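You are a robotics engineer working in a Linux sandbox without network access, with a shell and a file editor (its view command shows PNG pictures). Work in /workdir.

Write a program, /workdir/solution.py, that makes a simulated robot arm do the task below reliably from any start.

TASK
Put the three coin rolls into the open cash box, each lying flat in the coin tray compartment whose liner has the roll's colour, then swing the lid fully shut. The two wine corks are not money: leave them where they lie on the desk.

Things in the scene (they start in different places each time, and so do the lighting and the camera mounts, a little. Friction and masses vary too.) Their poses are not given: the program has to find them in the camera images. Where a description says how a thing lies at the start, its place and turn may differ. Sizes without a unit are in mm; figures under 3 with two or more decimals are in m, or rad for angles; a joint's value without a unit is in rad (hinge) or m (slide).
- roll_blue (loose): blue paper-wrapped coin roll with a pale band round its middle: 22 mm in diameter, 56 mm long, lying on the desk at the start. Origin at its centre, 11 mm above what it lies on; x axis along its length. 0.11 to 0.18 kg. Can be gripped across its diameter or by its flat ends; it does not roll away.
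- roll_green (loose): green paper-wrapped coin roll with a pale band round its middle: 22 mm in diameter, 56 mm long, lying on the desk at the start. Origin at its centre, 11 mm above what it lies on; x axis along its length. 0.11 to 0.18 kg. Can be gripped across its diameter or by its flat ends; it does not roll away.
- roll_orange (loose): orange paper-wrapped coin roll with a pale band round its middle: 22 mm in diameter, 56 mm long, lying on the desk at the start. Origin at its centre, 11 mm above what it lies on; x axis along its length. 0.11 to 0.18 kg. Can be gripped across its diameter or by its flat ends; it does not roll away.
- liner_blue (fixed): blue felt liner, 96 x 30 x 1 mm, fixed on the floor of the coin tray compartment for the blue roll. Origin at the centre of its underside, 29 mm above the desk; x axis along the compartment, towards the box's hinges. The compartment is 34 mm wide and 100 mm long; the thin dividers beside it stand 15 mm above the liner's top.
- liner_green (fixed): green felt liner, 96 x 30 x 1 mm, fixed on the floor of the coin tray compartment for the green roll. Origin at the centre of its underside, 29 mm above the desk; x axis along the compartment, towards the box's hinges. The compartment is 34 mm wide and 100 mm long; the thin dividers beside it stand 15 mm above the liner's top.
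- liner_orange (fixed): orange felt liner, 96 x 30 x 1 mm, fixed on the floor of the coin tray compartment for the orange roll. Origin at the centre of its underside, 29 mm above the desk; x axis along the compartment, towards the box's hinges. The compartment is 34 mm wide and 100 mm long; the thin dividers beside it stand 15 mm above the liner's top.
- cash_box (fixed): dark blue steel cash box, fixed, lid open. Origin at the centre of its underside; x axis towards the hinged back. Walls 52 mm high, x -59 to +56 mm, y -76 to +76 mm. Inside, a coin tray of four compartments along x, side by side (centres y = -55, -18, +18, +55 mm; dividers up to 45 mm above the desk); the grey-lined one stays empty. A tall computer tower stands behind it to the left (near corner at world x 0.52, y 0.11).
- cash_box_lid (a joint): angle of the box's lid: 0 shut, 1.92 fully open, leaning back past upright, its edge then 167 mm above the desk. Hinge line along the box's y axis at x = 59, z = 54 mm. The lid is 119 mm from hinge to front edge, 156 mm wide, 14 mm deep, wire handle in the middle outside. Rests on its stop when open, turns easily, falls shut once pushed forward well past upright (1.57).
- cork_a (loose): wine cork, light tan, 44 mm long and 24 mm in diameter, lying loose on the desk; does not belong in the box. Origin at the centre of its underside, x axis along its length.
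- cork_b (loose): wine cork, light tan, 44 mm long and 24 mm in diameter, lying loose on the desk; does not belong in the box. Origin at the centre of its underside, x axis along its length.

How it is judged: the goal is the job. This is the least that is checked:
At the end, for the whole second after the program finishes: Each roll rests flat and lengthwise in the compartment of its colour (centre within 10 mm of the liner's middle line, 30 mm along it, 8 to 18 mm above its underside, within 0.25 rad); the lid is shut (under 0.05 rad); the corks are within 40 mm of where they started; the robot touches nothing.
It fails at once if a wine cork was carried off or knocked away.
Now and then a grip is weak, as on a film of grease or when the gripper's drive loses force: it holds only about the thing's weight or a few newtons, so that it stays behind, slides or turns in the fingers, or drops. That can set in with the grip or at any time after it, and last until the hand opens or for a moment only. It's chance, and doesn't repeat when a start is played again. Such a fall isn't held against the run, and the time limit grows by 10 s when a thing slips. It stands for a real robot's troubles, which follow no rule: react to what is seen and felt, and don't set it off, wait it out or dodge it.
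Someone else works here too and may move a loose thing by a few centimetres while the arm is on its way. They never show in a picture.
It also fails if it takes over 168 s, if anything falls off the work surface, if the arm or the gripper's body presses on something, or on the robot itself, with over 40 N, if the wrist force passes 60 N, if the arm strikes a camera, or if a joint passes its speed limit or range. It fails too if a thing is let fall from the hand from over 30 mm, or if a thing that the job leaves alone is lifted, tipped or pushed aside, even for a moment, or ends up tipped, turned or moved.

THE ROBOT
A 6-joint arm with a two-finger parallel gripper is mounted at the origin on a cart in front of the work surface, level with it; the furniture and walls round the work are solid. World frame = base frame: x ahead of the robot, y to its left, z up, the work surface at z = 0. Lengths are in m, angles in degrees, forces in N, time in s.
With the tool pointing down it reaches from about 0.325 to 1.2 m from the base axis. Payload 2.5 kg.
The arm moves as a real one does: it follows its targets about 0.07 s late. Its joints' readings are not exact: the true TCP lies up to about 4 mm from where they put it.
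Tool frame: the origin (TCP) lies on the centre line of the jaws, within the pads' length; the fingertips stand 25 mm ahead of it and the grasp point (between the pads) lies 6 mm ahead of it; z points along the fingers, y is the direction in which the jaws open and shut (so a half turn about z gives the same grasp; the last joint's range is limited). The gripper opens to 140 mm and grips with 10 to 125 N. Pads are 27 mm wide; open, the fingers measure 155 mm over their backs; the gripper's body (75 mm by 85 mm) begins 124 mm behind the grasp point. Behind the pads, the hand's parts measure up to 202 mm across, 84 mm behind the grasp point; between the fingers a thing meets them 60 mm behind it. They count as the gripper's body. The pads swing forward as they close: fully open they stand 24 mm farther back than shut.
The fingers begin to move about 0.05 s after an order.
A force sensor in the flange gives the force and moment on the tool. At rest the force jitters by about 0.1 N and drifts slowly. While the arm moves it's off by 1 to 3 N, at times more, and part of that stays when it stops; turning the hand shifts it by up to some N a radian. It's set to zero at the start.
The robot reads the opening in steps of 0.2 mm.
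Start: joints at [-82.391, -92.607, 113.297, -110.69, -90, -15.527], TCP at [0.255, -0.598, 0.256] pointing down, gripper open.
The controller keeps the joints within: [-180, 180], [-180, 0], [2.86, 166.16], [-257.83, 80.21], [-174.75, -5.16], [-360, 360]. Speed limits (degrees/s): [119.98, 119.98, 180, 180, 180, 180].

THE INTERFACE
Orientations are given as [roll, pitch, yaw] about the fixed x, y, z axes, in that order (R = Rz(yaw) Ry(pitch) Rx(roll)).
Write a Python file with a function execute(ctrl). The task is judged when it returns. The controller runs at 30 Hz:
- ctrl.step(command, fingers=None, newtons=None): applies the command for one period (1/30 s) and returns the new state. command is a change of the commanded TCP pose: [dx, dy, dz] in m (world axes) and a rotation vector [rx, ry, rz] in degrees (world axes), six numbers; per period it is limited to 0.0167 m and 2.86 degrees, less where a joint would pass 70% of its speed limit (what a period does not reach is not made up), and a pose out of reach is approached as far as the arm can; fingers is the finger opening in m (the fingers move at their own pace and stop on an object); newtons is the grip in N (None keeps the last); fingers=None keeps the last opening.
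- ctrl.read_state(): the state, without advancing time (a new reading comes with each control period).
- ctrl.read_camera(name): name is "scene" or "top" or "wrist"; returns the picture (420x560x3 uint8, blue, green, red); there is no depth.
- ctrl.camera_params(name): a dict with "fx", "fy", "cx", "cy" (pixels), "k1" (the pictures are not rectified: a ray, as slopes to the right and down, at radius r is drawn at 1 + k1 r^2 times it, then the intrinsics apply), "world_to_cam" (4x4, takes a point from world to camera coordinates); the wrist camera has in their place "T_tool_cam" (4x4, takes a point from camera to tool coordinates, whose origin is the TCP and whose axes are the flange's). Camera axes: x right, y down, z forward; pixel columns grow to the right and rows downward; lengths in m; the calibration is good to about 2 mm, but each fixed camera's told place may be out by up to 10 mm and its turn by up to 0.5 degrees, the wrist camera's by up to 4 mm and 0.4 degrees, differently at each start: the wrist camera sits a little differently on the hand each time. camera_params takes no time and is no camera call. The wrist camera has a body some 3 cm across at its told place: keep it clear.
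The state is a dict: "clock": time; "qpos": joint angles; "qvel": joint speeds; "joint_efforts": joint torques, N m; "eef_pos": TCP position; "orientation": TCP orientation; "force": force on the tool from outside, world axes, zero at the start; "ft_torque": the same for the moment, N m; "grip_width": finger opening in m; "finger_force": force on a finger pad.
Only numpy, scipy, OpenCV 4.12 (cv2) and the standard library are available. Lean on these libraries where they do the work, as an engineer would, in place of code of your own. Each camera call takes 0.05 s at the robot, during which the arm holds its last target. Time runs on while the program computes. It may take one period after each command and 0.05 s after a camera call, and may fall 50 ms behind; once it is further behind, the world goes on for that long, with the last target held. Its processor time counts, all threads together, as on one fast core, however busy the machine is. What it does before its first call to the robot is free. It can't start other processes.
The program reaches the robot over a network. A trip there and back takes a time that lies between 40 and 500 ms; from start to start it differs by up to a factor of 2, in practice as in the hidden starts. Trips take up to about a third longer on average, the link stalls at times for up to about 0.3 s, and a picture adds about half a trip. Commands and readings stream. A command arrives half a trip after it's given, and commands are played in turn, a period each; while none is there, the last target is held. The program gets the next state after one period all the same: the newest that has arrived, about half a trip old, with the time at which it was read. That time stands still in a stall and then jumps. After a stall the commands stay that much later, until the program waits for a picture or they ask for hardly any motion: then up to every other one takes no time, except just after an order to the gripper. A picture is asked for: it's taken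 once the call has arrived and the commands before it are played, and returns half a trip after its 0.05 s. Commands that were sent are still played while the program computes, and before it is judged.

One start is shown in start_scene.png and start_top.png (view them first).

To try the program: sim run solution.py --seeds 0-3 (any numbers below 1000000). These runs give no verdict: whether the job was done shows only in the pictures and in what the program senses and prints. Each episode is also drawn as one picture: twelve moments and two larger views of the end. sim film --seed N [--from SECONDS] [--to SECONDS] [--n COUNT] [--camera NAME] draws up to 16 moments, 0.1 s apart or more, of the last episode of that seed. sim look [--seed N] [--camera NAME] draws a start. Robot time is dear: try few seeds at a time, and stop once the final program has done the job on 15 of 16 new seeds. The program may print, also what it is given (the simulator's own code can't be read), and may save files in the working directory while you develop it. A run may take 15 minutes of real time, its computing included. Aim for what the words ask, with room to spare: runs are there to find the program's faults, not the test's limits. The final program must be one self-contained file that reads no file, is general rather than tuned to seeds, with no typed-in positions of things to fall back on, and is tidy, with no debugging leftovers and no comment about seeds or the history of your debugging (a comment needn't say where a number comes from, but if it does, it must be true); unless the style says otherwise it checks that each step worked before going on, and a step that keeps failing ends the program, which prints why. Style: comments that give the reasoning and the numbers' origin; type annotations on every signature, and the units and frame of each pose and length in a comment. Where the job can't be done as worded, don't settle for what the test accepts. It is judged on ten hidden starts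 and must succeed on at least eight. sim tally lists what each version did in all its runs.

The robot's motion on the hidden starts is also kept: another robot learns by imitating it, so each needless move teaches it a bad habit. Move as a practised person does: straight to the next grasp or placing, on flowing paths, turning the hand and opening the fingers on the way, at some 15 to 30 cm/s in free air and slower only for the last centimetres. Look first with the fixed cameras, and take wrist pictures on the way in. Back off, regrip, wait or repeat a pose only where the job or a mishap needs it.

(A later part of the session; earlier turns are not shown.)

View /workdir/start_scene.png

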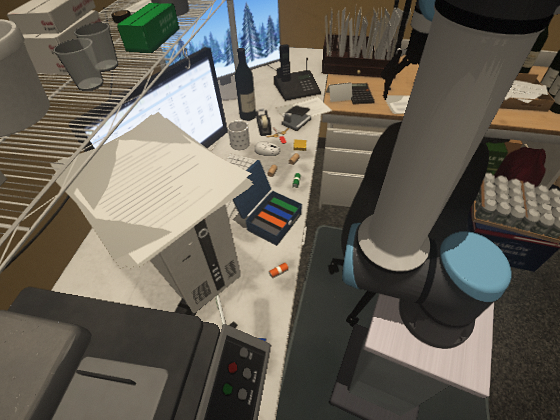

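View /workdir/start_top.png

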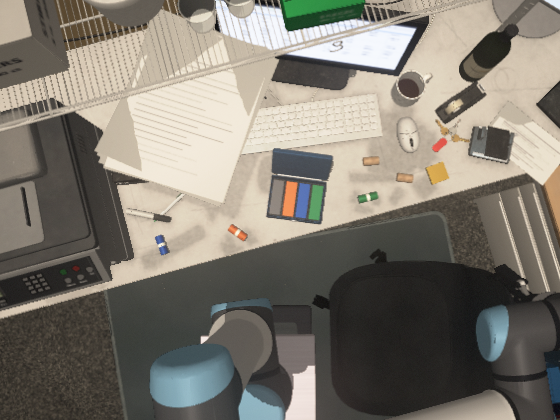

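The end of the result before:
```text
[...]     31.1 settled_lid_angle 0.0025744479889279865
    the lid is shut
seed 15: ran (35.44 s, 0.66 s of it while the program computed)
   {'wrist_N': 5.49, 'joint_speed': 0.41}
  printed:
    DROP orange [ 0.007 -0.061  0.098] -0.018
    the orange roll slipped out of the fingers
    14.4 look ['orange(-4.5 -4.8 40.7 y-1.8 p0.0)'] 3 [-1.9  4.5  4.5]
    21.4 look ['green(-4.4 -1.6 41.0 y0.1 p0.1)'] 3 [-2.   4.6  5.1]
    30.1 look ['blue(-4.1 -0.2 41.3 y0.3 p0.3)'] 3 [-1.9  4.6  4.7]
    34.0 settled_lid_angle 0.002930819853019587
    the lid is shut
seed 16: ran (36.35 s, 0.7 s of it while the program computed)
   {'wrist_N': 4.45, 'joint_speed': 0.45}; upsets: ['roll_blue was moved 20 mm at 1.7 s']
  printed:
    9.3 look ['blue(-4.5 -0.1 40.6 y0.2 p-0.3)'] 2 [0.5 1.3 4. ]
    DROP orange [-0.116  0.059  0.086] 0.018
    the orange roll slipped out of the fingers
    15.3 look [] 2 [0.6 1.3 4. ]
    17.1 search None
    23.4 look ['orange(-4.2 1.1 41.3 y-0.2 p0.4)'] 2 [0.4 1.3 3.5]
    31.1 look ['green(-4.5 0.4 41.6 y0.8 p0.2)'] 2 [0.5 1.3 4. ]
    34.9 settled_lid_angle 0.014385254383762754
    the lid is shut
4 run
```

```bash
cd /workdir/dev; python3 - <<'E'
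import pickle,cv2,numpy as np
L=pickle.load(open('L14.pkl','rb'));S={x[2]['clock']:x[2]['eef_pos'] for x in L['st']};t=np.array(list(S));P=np.array(list(S.values()));v=np.linalg.norm(np.diff(P,axis=0),axis=1)/np.diff(t)
im=np.full((900,1500,3),255,'u1');pl=lambda x,y,c:cv2.polylines(im,[np.c_[x,y].astype('i4')],False,c,1,cv2.LINE_AA)
pl(t[1:]*45,350-v*1000,(0,0,0));pl([0,1500],[200,200],(0,0,255));pl([0,1500],[50,50],(0,0,255))
pl(100-P[:,1]*1000,1100-P[:,0]*1000,(255,0,0));pl(850-P[:,1]*1000,800-P[:,2]*1000,(0,120,0));cv2.imwrite('a.png',im)
E
sed -n '/^# -* the robot/,$p' ../solution.py; awk 'length>110' ../solution.py; wc -l ../solution.py
```

View /workdir/dev/a.png

```text
# ------------------------------------------------------------------- the robot
class Robot:
    """Streams smooth motion to the controller and keeps track of the commanded pose."""

    PERIOD = 1 / 30      # s
    GRIP = 20.0          # N: ten times a roll's weight, yet a roll pressed on slides in the pads
    BUMP = 15.0          # N of change within a short straight move; the sensor errs by about 3

    def __init__(self, ctrl: Any) -> None:
        self.ctrl = ctrl
        self.state = ctrl.read_state()
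        self.pose = to_pose(self.tool(), 0.0)

    @property
    def opening(self) -> float:
        """Measured finger opening, m."""
        return self.state["grip_width"]

    def tool(self) -> Frame:
        """The measured tool frame."""
        return frame(self.state["eef_pos"], *np.radians(self.state["orientation"])[::-1])

    def step(self, pose: Pose, fingers: float | None = None) -> None:
        """Command a pose, and perhaps an opening (m), for one period."""
        turns = pose_rotations(np.array([self.pose, pose]))
        turn = (turns[1] * turns[0].inv()).as_rotvec(degrees=True)
        self.state = self.ctrl.step([*(pose - self.pose)[:3], *turn], fingers,
                                    None if fingers is None else self.GRIP)
        self.pose = pose

    def follow(self, legs: list[tuple[Array, float, float | None]],
               stop: Callable[[], bool] = lambda: False, brake: bool = True) -> bool:
        """Run through legs (poses, speed in m/s, opening in m to take on the way) as one move.

        Returns False if stop() cut it short; the arm then brakes along the path, or,
        without brake (for slow moves), halts on the spot.
        """
        poses = np.vstack([self.pose] + [path for path, _, _ in legs])
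        leg_of = np.concatenate([np.full(len(path), i) for i, (path, _, _) in enumerate(legs)])
        speeds = np.array([speed for _, speed, _ in legs])[leg_of]
        times = np.r_[0, np.cumsum(travel_time(np.diff(poses, axis=0), speeds) + 1e-9)]
        orders = [(times[np.argmax(leg_of == i)], leg[2]) for i, leg in enumerate(legs)
                  if leg[2] is not None]
        # The time along the path is smoothed over 0.3 s, for gentle starts and stops,
        # by averaging the poses of the last nine periods.
        weights = np.hanning(11)[1:-1] / np.hanning(11).sum()
        recent, end, whole = np.zeros(len(weights)), times[-1], True
        while recent[0] < end:
            recent = np.r_[recent[1:], min(recent[-1] + self.PERIOD, end)]
            due = orders and weights @ recent >= orders[0][0]
            self.step(np.array([np.interp(recent, times, column) @ weights for column in poses.T]),
                      orders.pop(0)[1] if due else None)
            if whole and stop():
                end, whole = recent[-1] if brake else 0.0, False
        return whole

    def approach(self, goal: Pose, stop: Callable[[], bool] = lambda: False) -> bool:
        """Cover the last centimetres, lining up first; back out at once on a bump."""
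        start, force = self.pose, np.array(self.state["force"])

        def bumped() -> bool:
            return bool(np.linalg.norm(self.state["force"] - force) > self.BUMP)

        path = curve([start, backed_off(goal, 0.85 * STAND_OFF), backed_off(goal, STAND_OFF / 2), goal], 12)
        if self.follow([(path, NEAR_SPEED, None)], lambda: bumped() or stop(), brake=False):
            return True
        self.follow([(backed_off(goal)[None], NEAR_SPEED, None)])
        return False

    def set_fingers(self, opening: float) -> None:
        """Order an opening (m); wait until the fingers have it or have stopped on something."""
        before, readings = self.opening, {}
        self.step(self.pose, opening)
        for _ in range(60):             # 2 s outlasts the slowest trip and a stall
            self.step(self.pose)
            readings[self.state["clock"]] = self.opening          # a stall adds no readings
            last = list(readings.values())[-3:]
            stopped = len(last) == 3 and np.ptp(last) < 0.0005 and abs(last[-1] - before) > 0.002
            if stopped or abs(self.opening - opening) < 0.001:
                return

    def picture(self, camera: str) -> Array:
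        """A picture, with the state brought up to date."""
        picture = self.ctrl.read_camera(camera)
        self.state = self.ctrl.read_state()
        return picture

    def settle(self) -> None:
        """Let the arm make up the 0.07 s by which it trails its targets."""
        for _ in range(3):
            self.step(self.pose)


# --------------------------------------------------------------------- the job
class Job:
    """What is known of the scene, and the steps that change it."""

    TRIES = 5            # per roll, and for the lid
    # A shut lid reads up to 0.05 rad in the scene camera. A roll left on the dividers
    # would stand 13 mm above the hinge and prop it open by 0.11 rad or more.
    AJAR = 0.08

    def __init__(self, ctrl: Any) -> None:
        self.robot = Robot(ctrl)
        self.params = {name: ctrl.camera_params(name) for name in ("top", "scene", "wrist")}
        self.mount = np.array(self.params["wrist"]["T_tool_cam"])
        self.mount_errors: list[Array] = []                       # tool frame, m
        self.box_measured = False                                 # from right above it
        self.down = False                                         # the fingers are round a roll

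        view = self.fixed_view("top")
        self.box, self.slots = find_box(view)
        desk = DeskMap(view, ROLL_RADIUS)
        self.corks = find_corks(desk)
        self.rolls: dict[str, Frame] = {}
        self.waiting = list(COLOURS)
        seen = self.update_rolls(desk)
        for colour in COLOURS:
            if colour not in seen and not self.find_from_afar(colour, "scene"):
                raise TaskFailed(f"neither fixed camera shows the {colour} roll")

    def fixed_view(self, name: str) -> View:
        """A picture from a fixed camera."""
        params = self.params[name]
        return View(self.robot.picture(name), params, np.linalg.inv(params["world_to_cam"]))

    def find_from_afar(self, colour: str, camera: str) -> bool:
        """Look for a roll with a fixed camera, whose error the box in the same picture shows."""
        view = self.fixed_view(camera)
        box, share = fit_box(view, self.box, self.slots, (0.015, 0.015, 0.01), (8, 3, 2))
        roll = find_roll(DeskMap(view, ROLL_RADIUS), colour, box, self.slots)
        if roll is None or share < 0.2:
            return False
        self.rolls[colour] = self.box @ np.linalg.inv(box) @ roll
        return True

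    def wrist_view(self, calibrate: bool = False) -> View:
        """A wrist picture with the fingers masked; open fingers can calibrate the mount."""
        view = View(self.robot.picture("wrist"), self.params["wrist"], self.mount)
        error = mount_error(view, self.robot.opening) if calibrate else None
        if error is not None:
            self.mount_errors.append(error)
        tool = self.robot.tool()
        view.camera = tool @ frame(np.median(self.mount_errors or [np.zeros(3)], 0)) @ self.mount
        for part in finger_parts(self.robot.opening):
            view.hide(apply(tool, part))
        return view

    def update_rolls(self, desk: DeskMap) -> list[str]:
        """Take in the waiting rolls that a map shows; returns their colours."""
        found = {colour: find_roll(desk, colour, self.box, self.slots) for colour in self.waiting}
        found = {colour: roll for colour, roll in found.items() if roll is not None}
        self.rolls.update(found)
        return list(found)

    def update_box(self, view: View, least_share: float) -> bool:
        """Refine the box from a wrist view, if that share of the liners' edges shows."""
        for roll in self.rolls.values():
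            rim = ROLL_RADIUS * np.exp(1j * np.linspace(0, 2 * np.pi, 12))
            view.hide(apply(roll, [(end * ROLL_LENGTH / 2, r.real, r.imag) for end in (-1, 1) for r in rim]))
        spread, reaches = (((0.002, 0.002, 0.003), (5, 3)) if self.box_measured
                           else ((0.008, 0.008, 0.03), (18, 6, 3)))
        box, share = fit_box(view, self.box, self.slots, spread, reaches)
        if share >= least_share:
            self.box = box
        return share >= least_share

    def look(self, register: bool = False) -> list[str]:
        """Update everything from a wrist picture, empty-handed; returns the rolls seen.

        With register, the top camera's error (up to 25 mm, but alike all over the desk)
        is first taken out of all that it saw. That is the shift on which most things
        agree, for one of them may have been moved since.
        """
        self.robot.settle()
        desk = DeskMap(self.wrist_view(calibrate=not self.down), ROLL_RADIUS)
        before = dict(self.rolls)
        seen, corks = self.update_rolls(desk), find_corks(desk)
        if register:
            pairs = [(before[c], self.rolls[c]) for c in seen] + list(itertools.product(self.corks, corks))
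            shifts = [(new - old)[:2, 3] for old, new in pairs if distance(old, new) < 0.03]
            shift = max(sorted(shifts, key=np.linalg.norm), default=(0, 0),
                        key=lambda a: sum(np.linalg.norm(a - b) < 0.006 for b in shifts))
            move = frame((*shift, 0))
            self.box, self.corks = move @ self.box, [move @ cork for cork in self.corks]
            self.rolls.update({c: move @ before[c] for c in COLOURS if c not in seen})
        # A cork is forgotten only when it is seen anew, so one that is hidden stays an obstacle.
        for cork in corks:
            gaps = [distance(old, cork) for old in self.corks]
            if min(gaps, default=np.inf) < 0.06:
                del self.corks[np.argmin(gaps)]
        self.corks += corks
        if over_tray(self.box, self.robot.pose[:3]) and not self.down:
            self.box_measured |= self.update_box(desk.view, 0.12)
        elif not self.box_measured:
            self.update_box(desk.view, 0.4)
        return seen

    def space(self, without: str | None = None, lid: bool = True) -> Space:
        """The obstacles as now known, but for the roll being handled."""
        blocks = [*FURNITURE, *box_blocks(self.box), *([lid_block(self.box)] if lid else [])]
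        blocks += [cylinder(cork, CORK_RADIUS, CORK_LENGTH, 0.003) for cork in self.corks]
        blocks += [cylinder(roll, ROLL_RADIUS, ROLL_LENGTH, 0.0)
                   for colour, roll in self.rolls.items() if colour != without]
        return Space(blocks, self.mount[:3, 3])

    def leaving_pose(self) -> Pose:
        """Where the hand is free to move off: straight back along its fingers if it is down."""
        return backed_off(self.robot.pose, 0.75 * STAND_OFF) if self.down else self.robot.pose

    def travel(self, goal: Pose, opening: float) -> None:
        """Take the empty hand to a pose, setting the fingers (m) on the way."""
        start = self.leaving_pose()
        # The fingers are only wider than 80 mm high up, where they close within 0.3 s.
        path = self.space().route(start, goal, max(opening, min(self.robot.opening, 0.08)))
        self.robot.follow([(start[None], 2 * NEAR_SPEED, None), (path, FREE_SPEED, opening)])
        self.down = False

    def occupied(self, colour: str) -> bool:
        """Whether another roll has fallen into or across a roll's compartment."""
        axis = grid(np.linspace(-0.02, 0.02, 5), [0], [0])        # roll frame, m
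        points = np.vstack([apply(np.linalg.inv(self.box) @ roll, axis)
                            for other, roll in self.rolls.items() if other != colour])
        off = np.abs(points[:, :2] - (0, SLOT_Y[self.slots[colour]]))
        return bool(np.all(off < (BOX_INNER[0], SLOT_HALF_WIDTH + 0.004), 1).any())

    def plan(self, colours: list[str]) -> Transfer:
        """The transfer to do next: the nearest roll, unless a neighbour may be cramping its grip."""
        hand, cramped = self.robot.pose, None
        for colour in sorted(colours, key=lambda c: distance(self.rolls[c], frame(hand[:3]))):
            if self.occupied(colour):
                continue
            roll = self.rolls[colour]
            transfer = plan_transfer(self.space(colour), hand, colour, roll, self.box, self.slots[colour])
            if transfer is None:
                continue
            alone = all(distance(roll, self.rolls[c]) > 0.09 for c in colours if c != colour)
            if alone or (transfer.grip.by_ends and transfer.grip.margin >= ROOMY):
                return transfer
            cramped = cramped or transfer
        if cramped is None:
            raise TaskFailed(f"there is no room to grip or to place the {' or '.join(colours)} roll")
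        return cramped

    def look_out(self, colour: str, yaw: float, opening: float) -> Pose:
        """A pose high over a roll at a yaw (rad), drawn towards the robot as far as it needs room."""
        x, y = self.rolls[colour][:2, 3]                          # world, m
        poses = np.array([(x - back, y, LOOK_OUT, yaw, 0, 0) for back in np.linspace(0, 0.16, 9)])
        return poses[np.minimum(self.space().clearance(poses, opening), 1.5 * ROOMY).argmax()]

    def survey(self) -> None:
        """Head for the first roll, and look while still higher than the lid."""
        first = self.plan(self.waiting)
        self.travel(self.look_out(first.colour, first.grasp[3], first.grip.opening), first.grip.opening)
        self.look(register=True)

    def pick(self, transfer: Transfer) -> Transfer | None:
        """Close the fingers on a roll; returns the transfer as last planned, or None if not held."""
        colour = transfer.colour
        for _ in range(self.TRIES):
            self.travel(backed_off(transfer.grasp), transfer.grip.opening)
            if colour not in self.look():
                self.search(colour)
            if self.seated(colour):
                return None             # it has fallen into its place after all
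            transfer = self.plan([colour])
            # If someone has moved the roll, go and look at it again where it now lies.
            error = backed_off(transfer.grasp) - self.robot.pose
            if np.linalg.norm(error[:3]) < 0.012 and np.linalg.norm(error[3:]) < np.radians(12):
                break
        else:
            raise TaskFailed(f"the {colour} roll is never where it was last seen")
        self.robot.step(self.robot.pose, transfer.grip.opening)
        if not self.robot.approach(transfer.grasp):
            return None
        self.down = True
        # Ordered 12 mm past the roll, the fingers give away at once when it is gone.
        self.robot.set_fingers(transfer.grip.width - 0.012)
        if abs(self.robot.opening - transfer.grip.width) < 0.004:
            return transfer
        self.robot.set_fingers(transfer.grip.opening)
        return None

    def place(self, transfer: Transfer) -> bool:
        """Carry the held roll to its compartment and let go; False if it is lost on the way."""
        robot, colour, grip = self.robot, transfer.colour, transfer.grip
        load = frame((transfer.aside, 0, 0)) @ grip.load()        # the roll in the tool frame

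        def goal() -> Pose:
            """The release pose, shifted a little for a roll that is not in the pads' middle."""
            pose = release_pose(self.box, self.slots[colour], grip, transfer.flipped, transfer.lean)
            shift = (np.clip(transfer.aside, -OFF_CENTRE, OFF_CENTRE), 0, 0)
            pose[:3] -= pose_rotations(pose[None]).apply(shift)[0]
            return pose

        def lost() -> bool:
            """Whether the roll has left the fingers; until then its place follows the hand."""
            if robot.opening < grip.width - 0.005:
                return True
            self.rolls[colour] = robot.tool() @ load
            return False

        start = self.leaving_pose()
        path = self.space(colour).route(start, backed_off(goal()), grip.width, load)
        carried = robot.follow([(start[None], 2 * NEAR_SPEED, None), (path, FREE_SPEED, None)],
                               lambda: lost() and robot.pose[2] >= start[2])
        self.down = False
        if not carried:
            return False
        for _ in range(self.TRIES):
            robot.settle()
            view = self.wrist_view()
            if lost():
                return False
            sag = self.sag(view, colour) if grip.by_ends else 0.0     # held across, it has room below
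            if not self.update_box(view, 0.12) and not self.box_measured:
                raise TaskFailed("the coin tray is not to be seen under the hand")
            self.box_measured = True
            if robot.approach(backed_off(goal(), sag), lost):
                self.down = True
                robot.step(robot.pose, grip.release)
                robot.settle()
                return True
        raise TaskFailed(f"something keeps blocking the {colour} compartment")

    def sag(self, view: View, colour: str) -> float:
        """How far (m) the held roll has slid or tipped down in the pads, by its band."""
        held = self.rolls[colour]
        level = frame(held[:3, 3], heading(held))
        roll, share = fit_roll(view, level, colour, (0.001, 0.0005, 0.005, 0.01, 0.02), (8, 4, 2), True)
        if share < 0.4:
            return ROLL_RADIUS          # not where it should be: allow for a long slide
        sag = held[2, 3] - roll[2, 3] + abs(roll[2, 0]) * ROLL_LENGTH / 2
        return float(np.clip(sag - SET_DOWN, 0, ROLL_RADIUS))

    def search(self, colour: str) -> None:
        """Find a roll that is out of the wrist's sight: from higher up, then by the fixed cameras."""
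        self.travel(self.look_out(colour, self.robot.pose[3], WIDE_OPEN), self.robot.opening)
        self.robot.set_fingers(WIDE_OPEN)                         # out of the camera's way
        if colour in self.look():
            return
        if not any(self.find_from_afar(colour, camera) for camera in ("scene", "top")):
            raise TaskFailed(f"the {colour} roll is nowhere to be seen")

    def seated(self, colour: str) -> bool:
        """Whether a roll, as last seen, lies flat and lengthwise in its compartment."""
        return compartment_of(self.box, self.rolls[colour]) == self.slots[colour]

    def stow_rolls(self) -> None:
        """Put every roll away, seeing each one in its place before going for the next."""
        tries = dict.fromkeys(COLOURS, 0)
        while self.waiting:
            planned = self.plan(self.waiting)
            colour = planned.colour
            tries[colour] += 1
            if tries[colour] > self.TRIES:
                raise TaskFailed(f"the {colour} roll is not in after {self.TRIES} tries")
            transfer = self.pick(planned)
            if transfer is None:
                print(f"the {colour} roll was not picked up")
            else:
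                if not self.place(transfer):
                    print(f"the {colour} roll slipped out of the fingers")
                    self.robot.set_fingers(transfer.grip.opening)
                if colour not in self.look():
                    self.search(colour)
            if self.seated(colour):
                self.waiting.remove(colour)
                print(f"the {colour} roll lies in its compartment")

    def plan_lid(self, start: Pose) -> tuple[Array, Array]:
        """Paths to the lid's back and pushing it, with the hand turned as it is if that fits."""
        with_lid, without_lid = self.space(), self.space(lid=False)
        camera_right = heading(self.box) - np.pi / 2
        for yaw, lean in itertools.product((start[3], camera_right), np.radians((0, 7, 14, 21))):
            over, push = lid_stroke(self.box, yaw, lean)
            if min(with_lid.clearance(over, 0.0).min(), without_lid.clearance(push, 0.0).min()) > ROOMY:
                with contextlib.suppress(TaskFailed):
                    return np.vstack([with_lid.route(start, over[0], self.robot.opening), over]), push
        raise TaskFailed("the hand has no room behind the lid")

    def shut_lid(self) -> None:
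        """Reach over the lid and draw it forward with the shut fingers until it falls to."""
        for _ in range(self.TRIES):
            start = self.leaving_pose()
            reach, push = self.plan_lid(start)
            self.robot.follow([(start[None], 2 * NEAR_SPEED, None), (reach, FREE_SPEED, 0.002),
                               (push, 2 * NEAR_SPEED, None)])
            self.down = False
            angle = self.settled_lid_angle()
            if angle < self.AJAR:
                print("the lid is shut")
                return
            if angle < LID_OPEN:
                raise TaskFailed(f"something holds the lid {angle:.2f} rad ajar")
        raise TaskFailed(f"the lid is still open after {self.TRIES} pushes")

    def settled_lid_angle(self) -> float:
        """The lid's angle (rad), looked at again if it may still be falling."""
        for _ in range(3):
            angle = lid_angle(self.fixed_view("scene"), self.box)
            if angle is not None and angle < self.AJAR:
                break
        if angle is None:
            raise TaskFailed("the lid covers the tray, but whether it is right down cannot be seen")
        return angle


def execute(ctrl: Any) -> None:
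    """Do the job, or print why it cannot be done."""
    cv2.setNumThreads(1)                # processor time counts for all threads together
    try:
        job = Job(ctrl)
        job.survey()
        job.stow_rolls()
        job.shut_lid()
    except TaskFailed as reason:
        print(f"stopped: {reason}")
1270 ../solution.py
```

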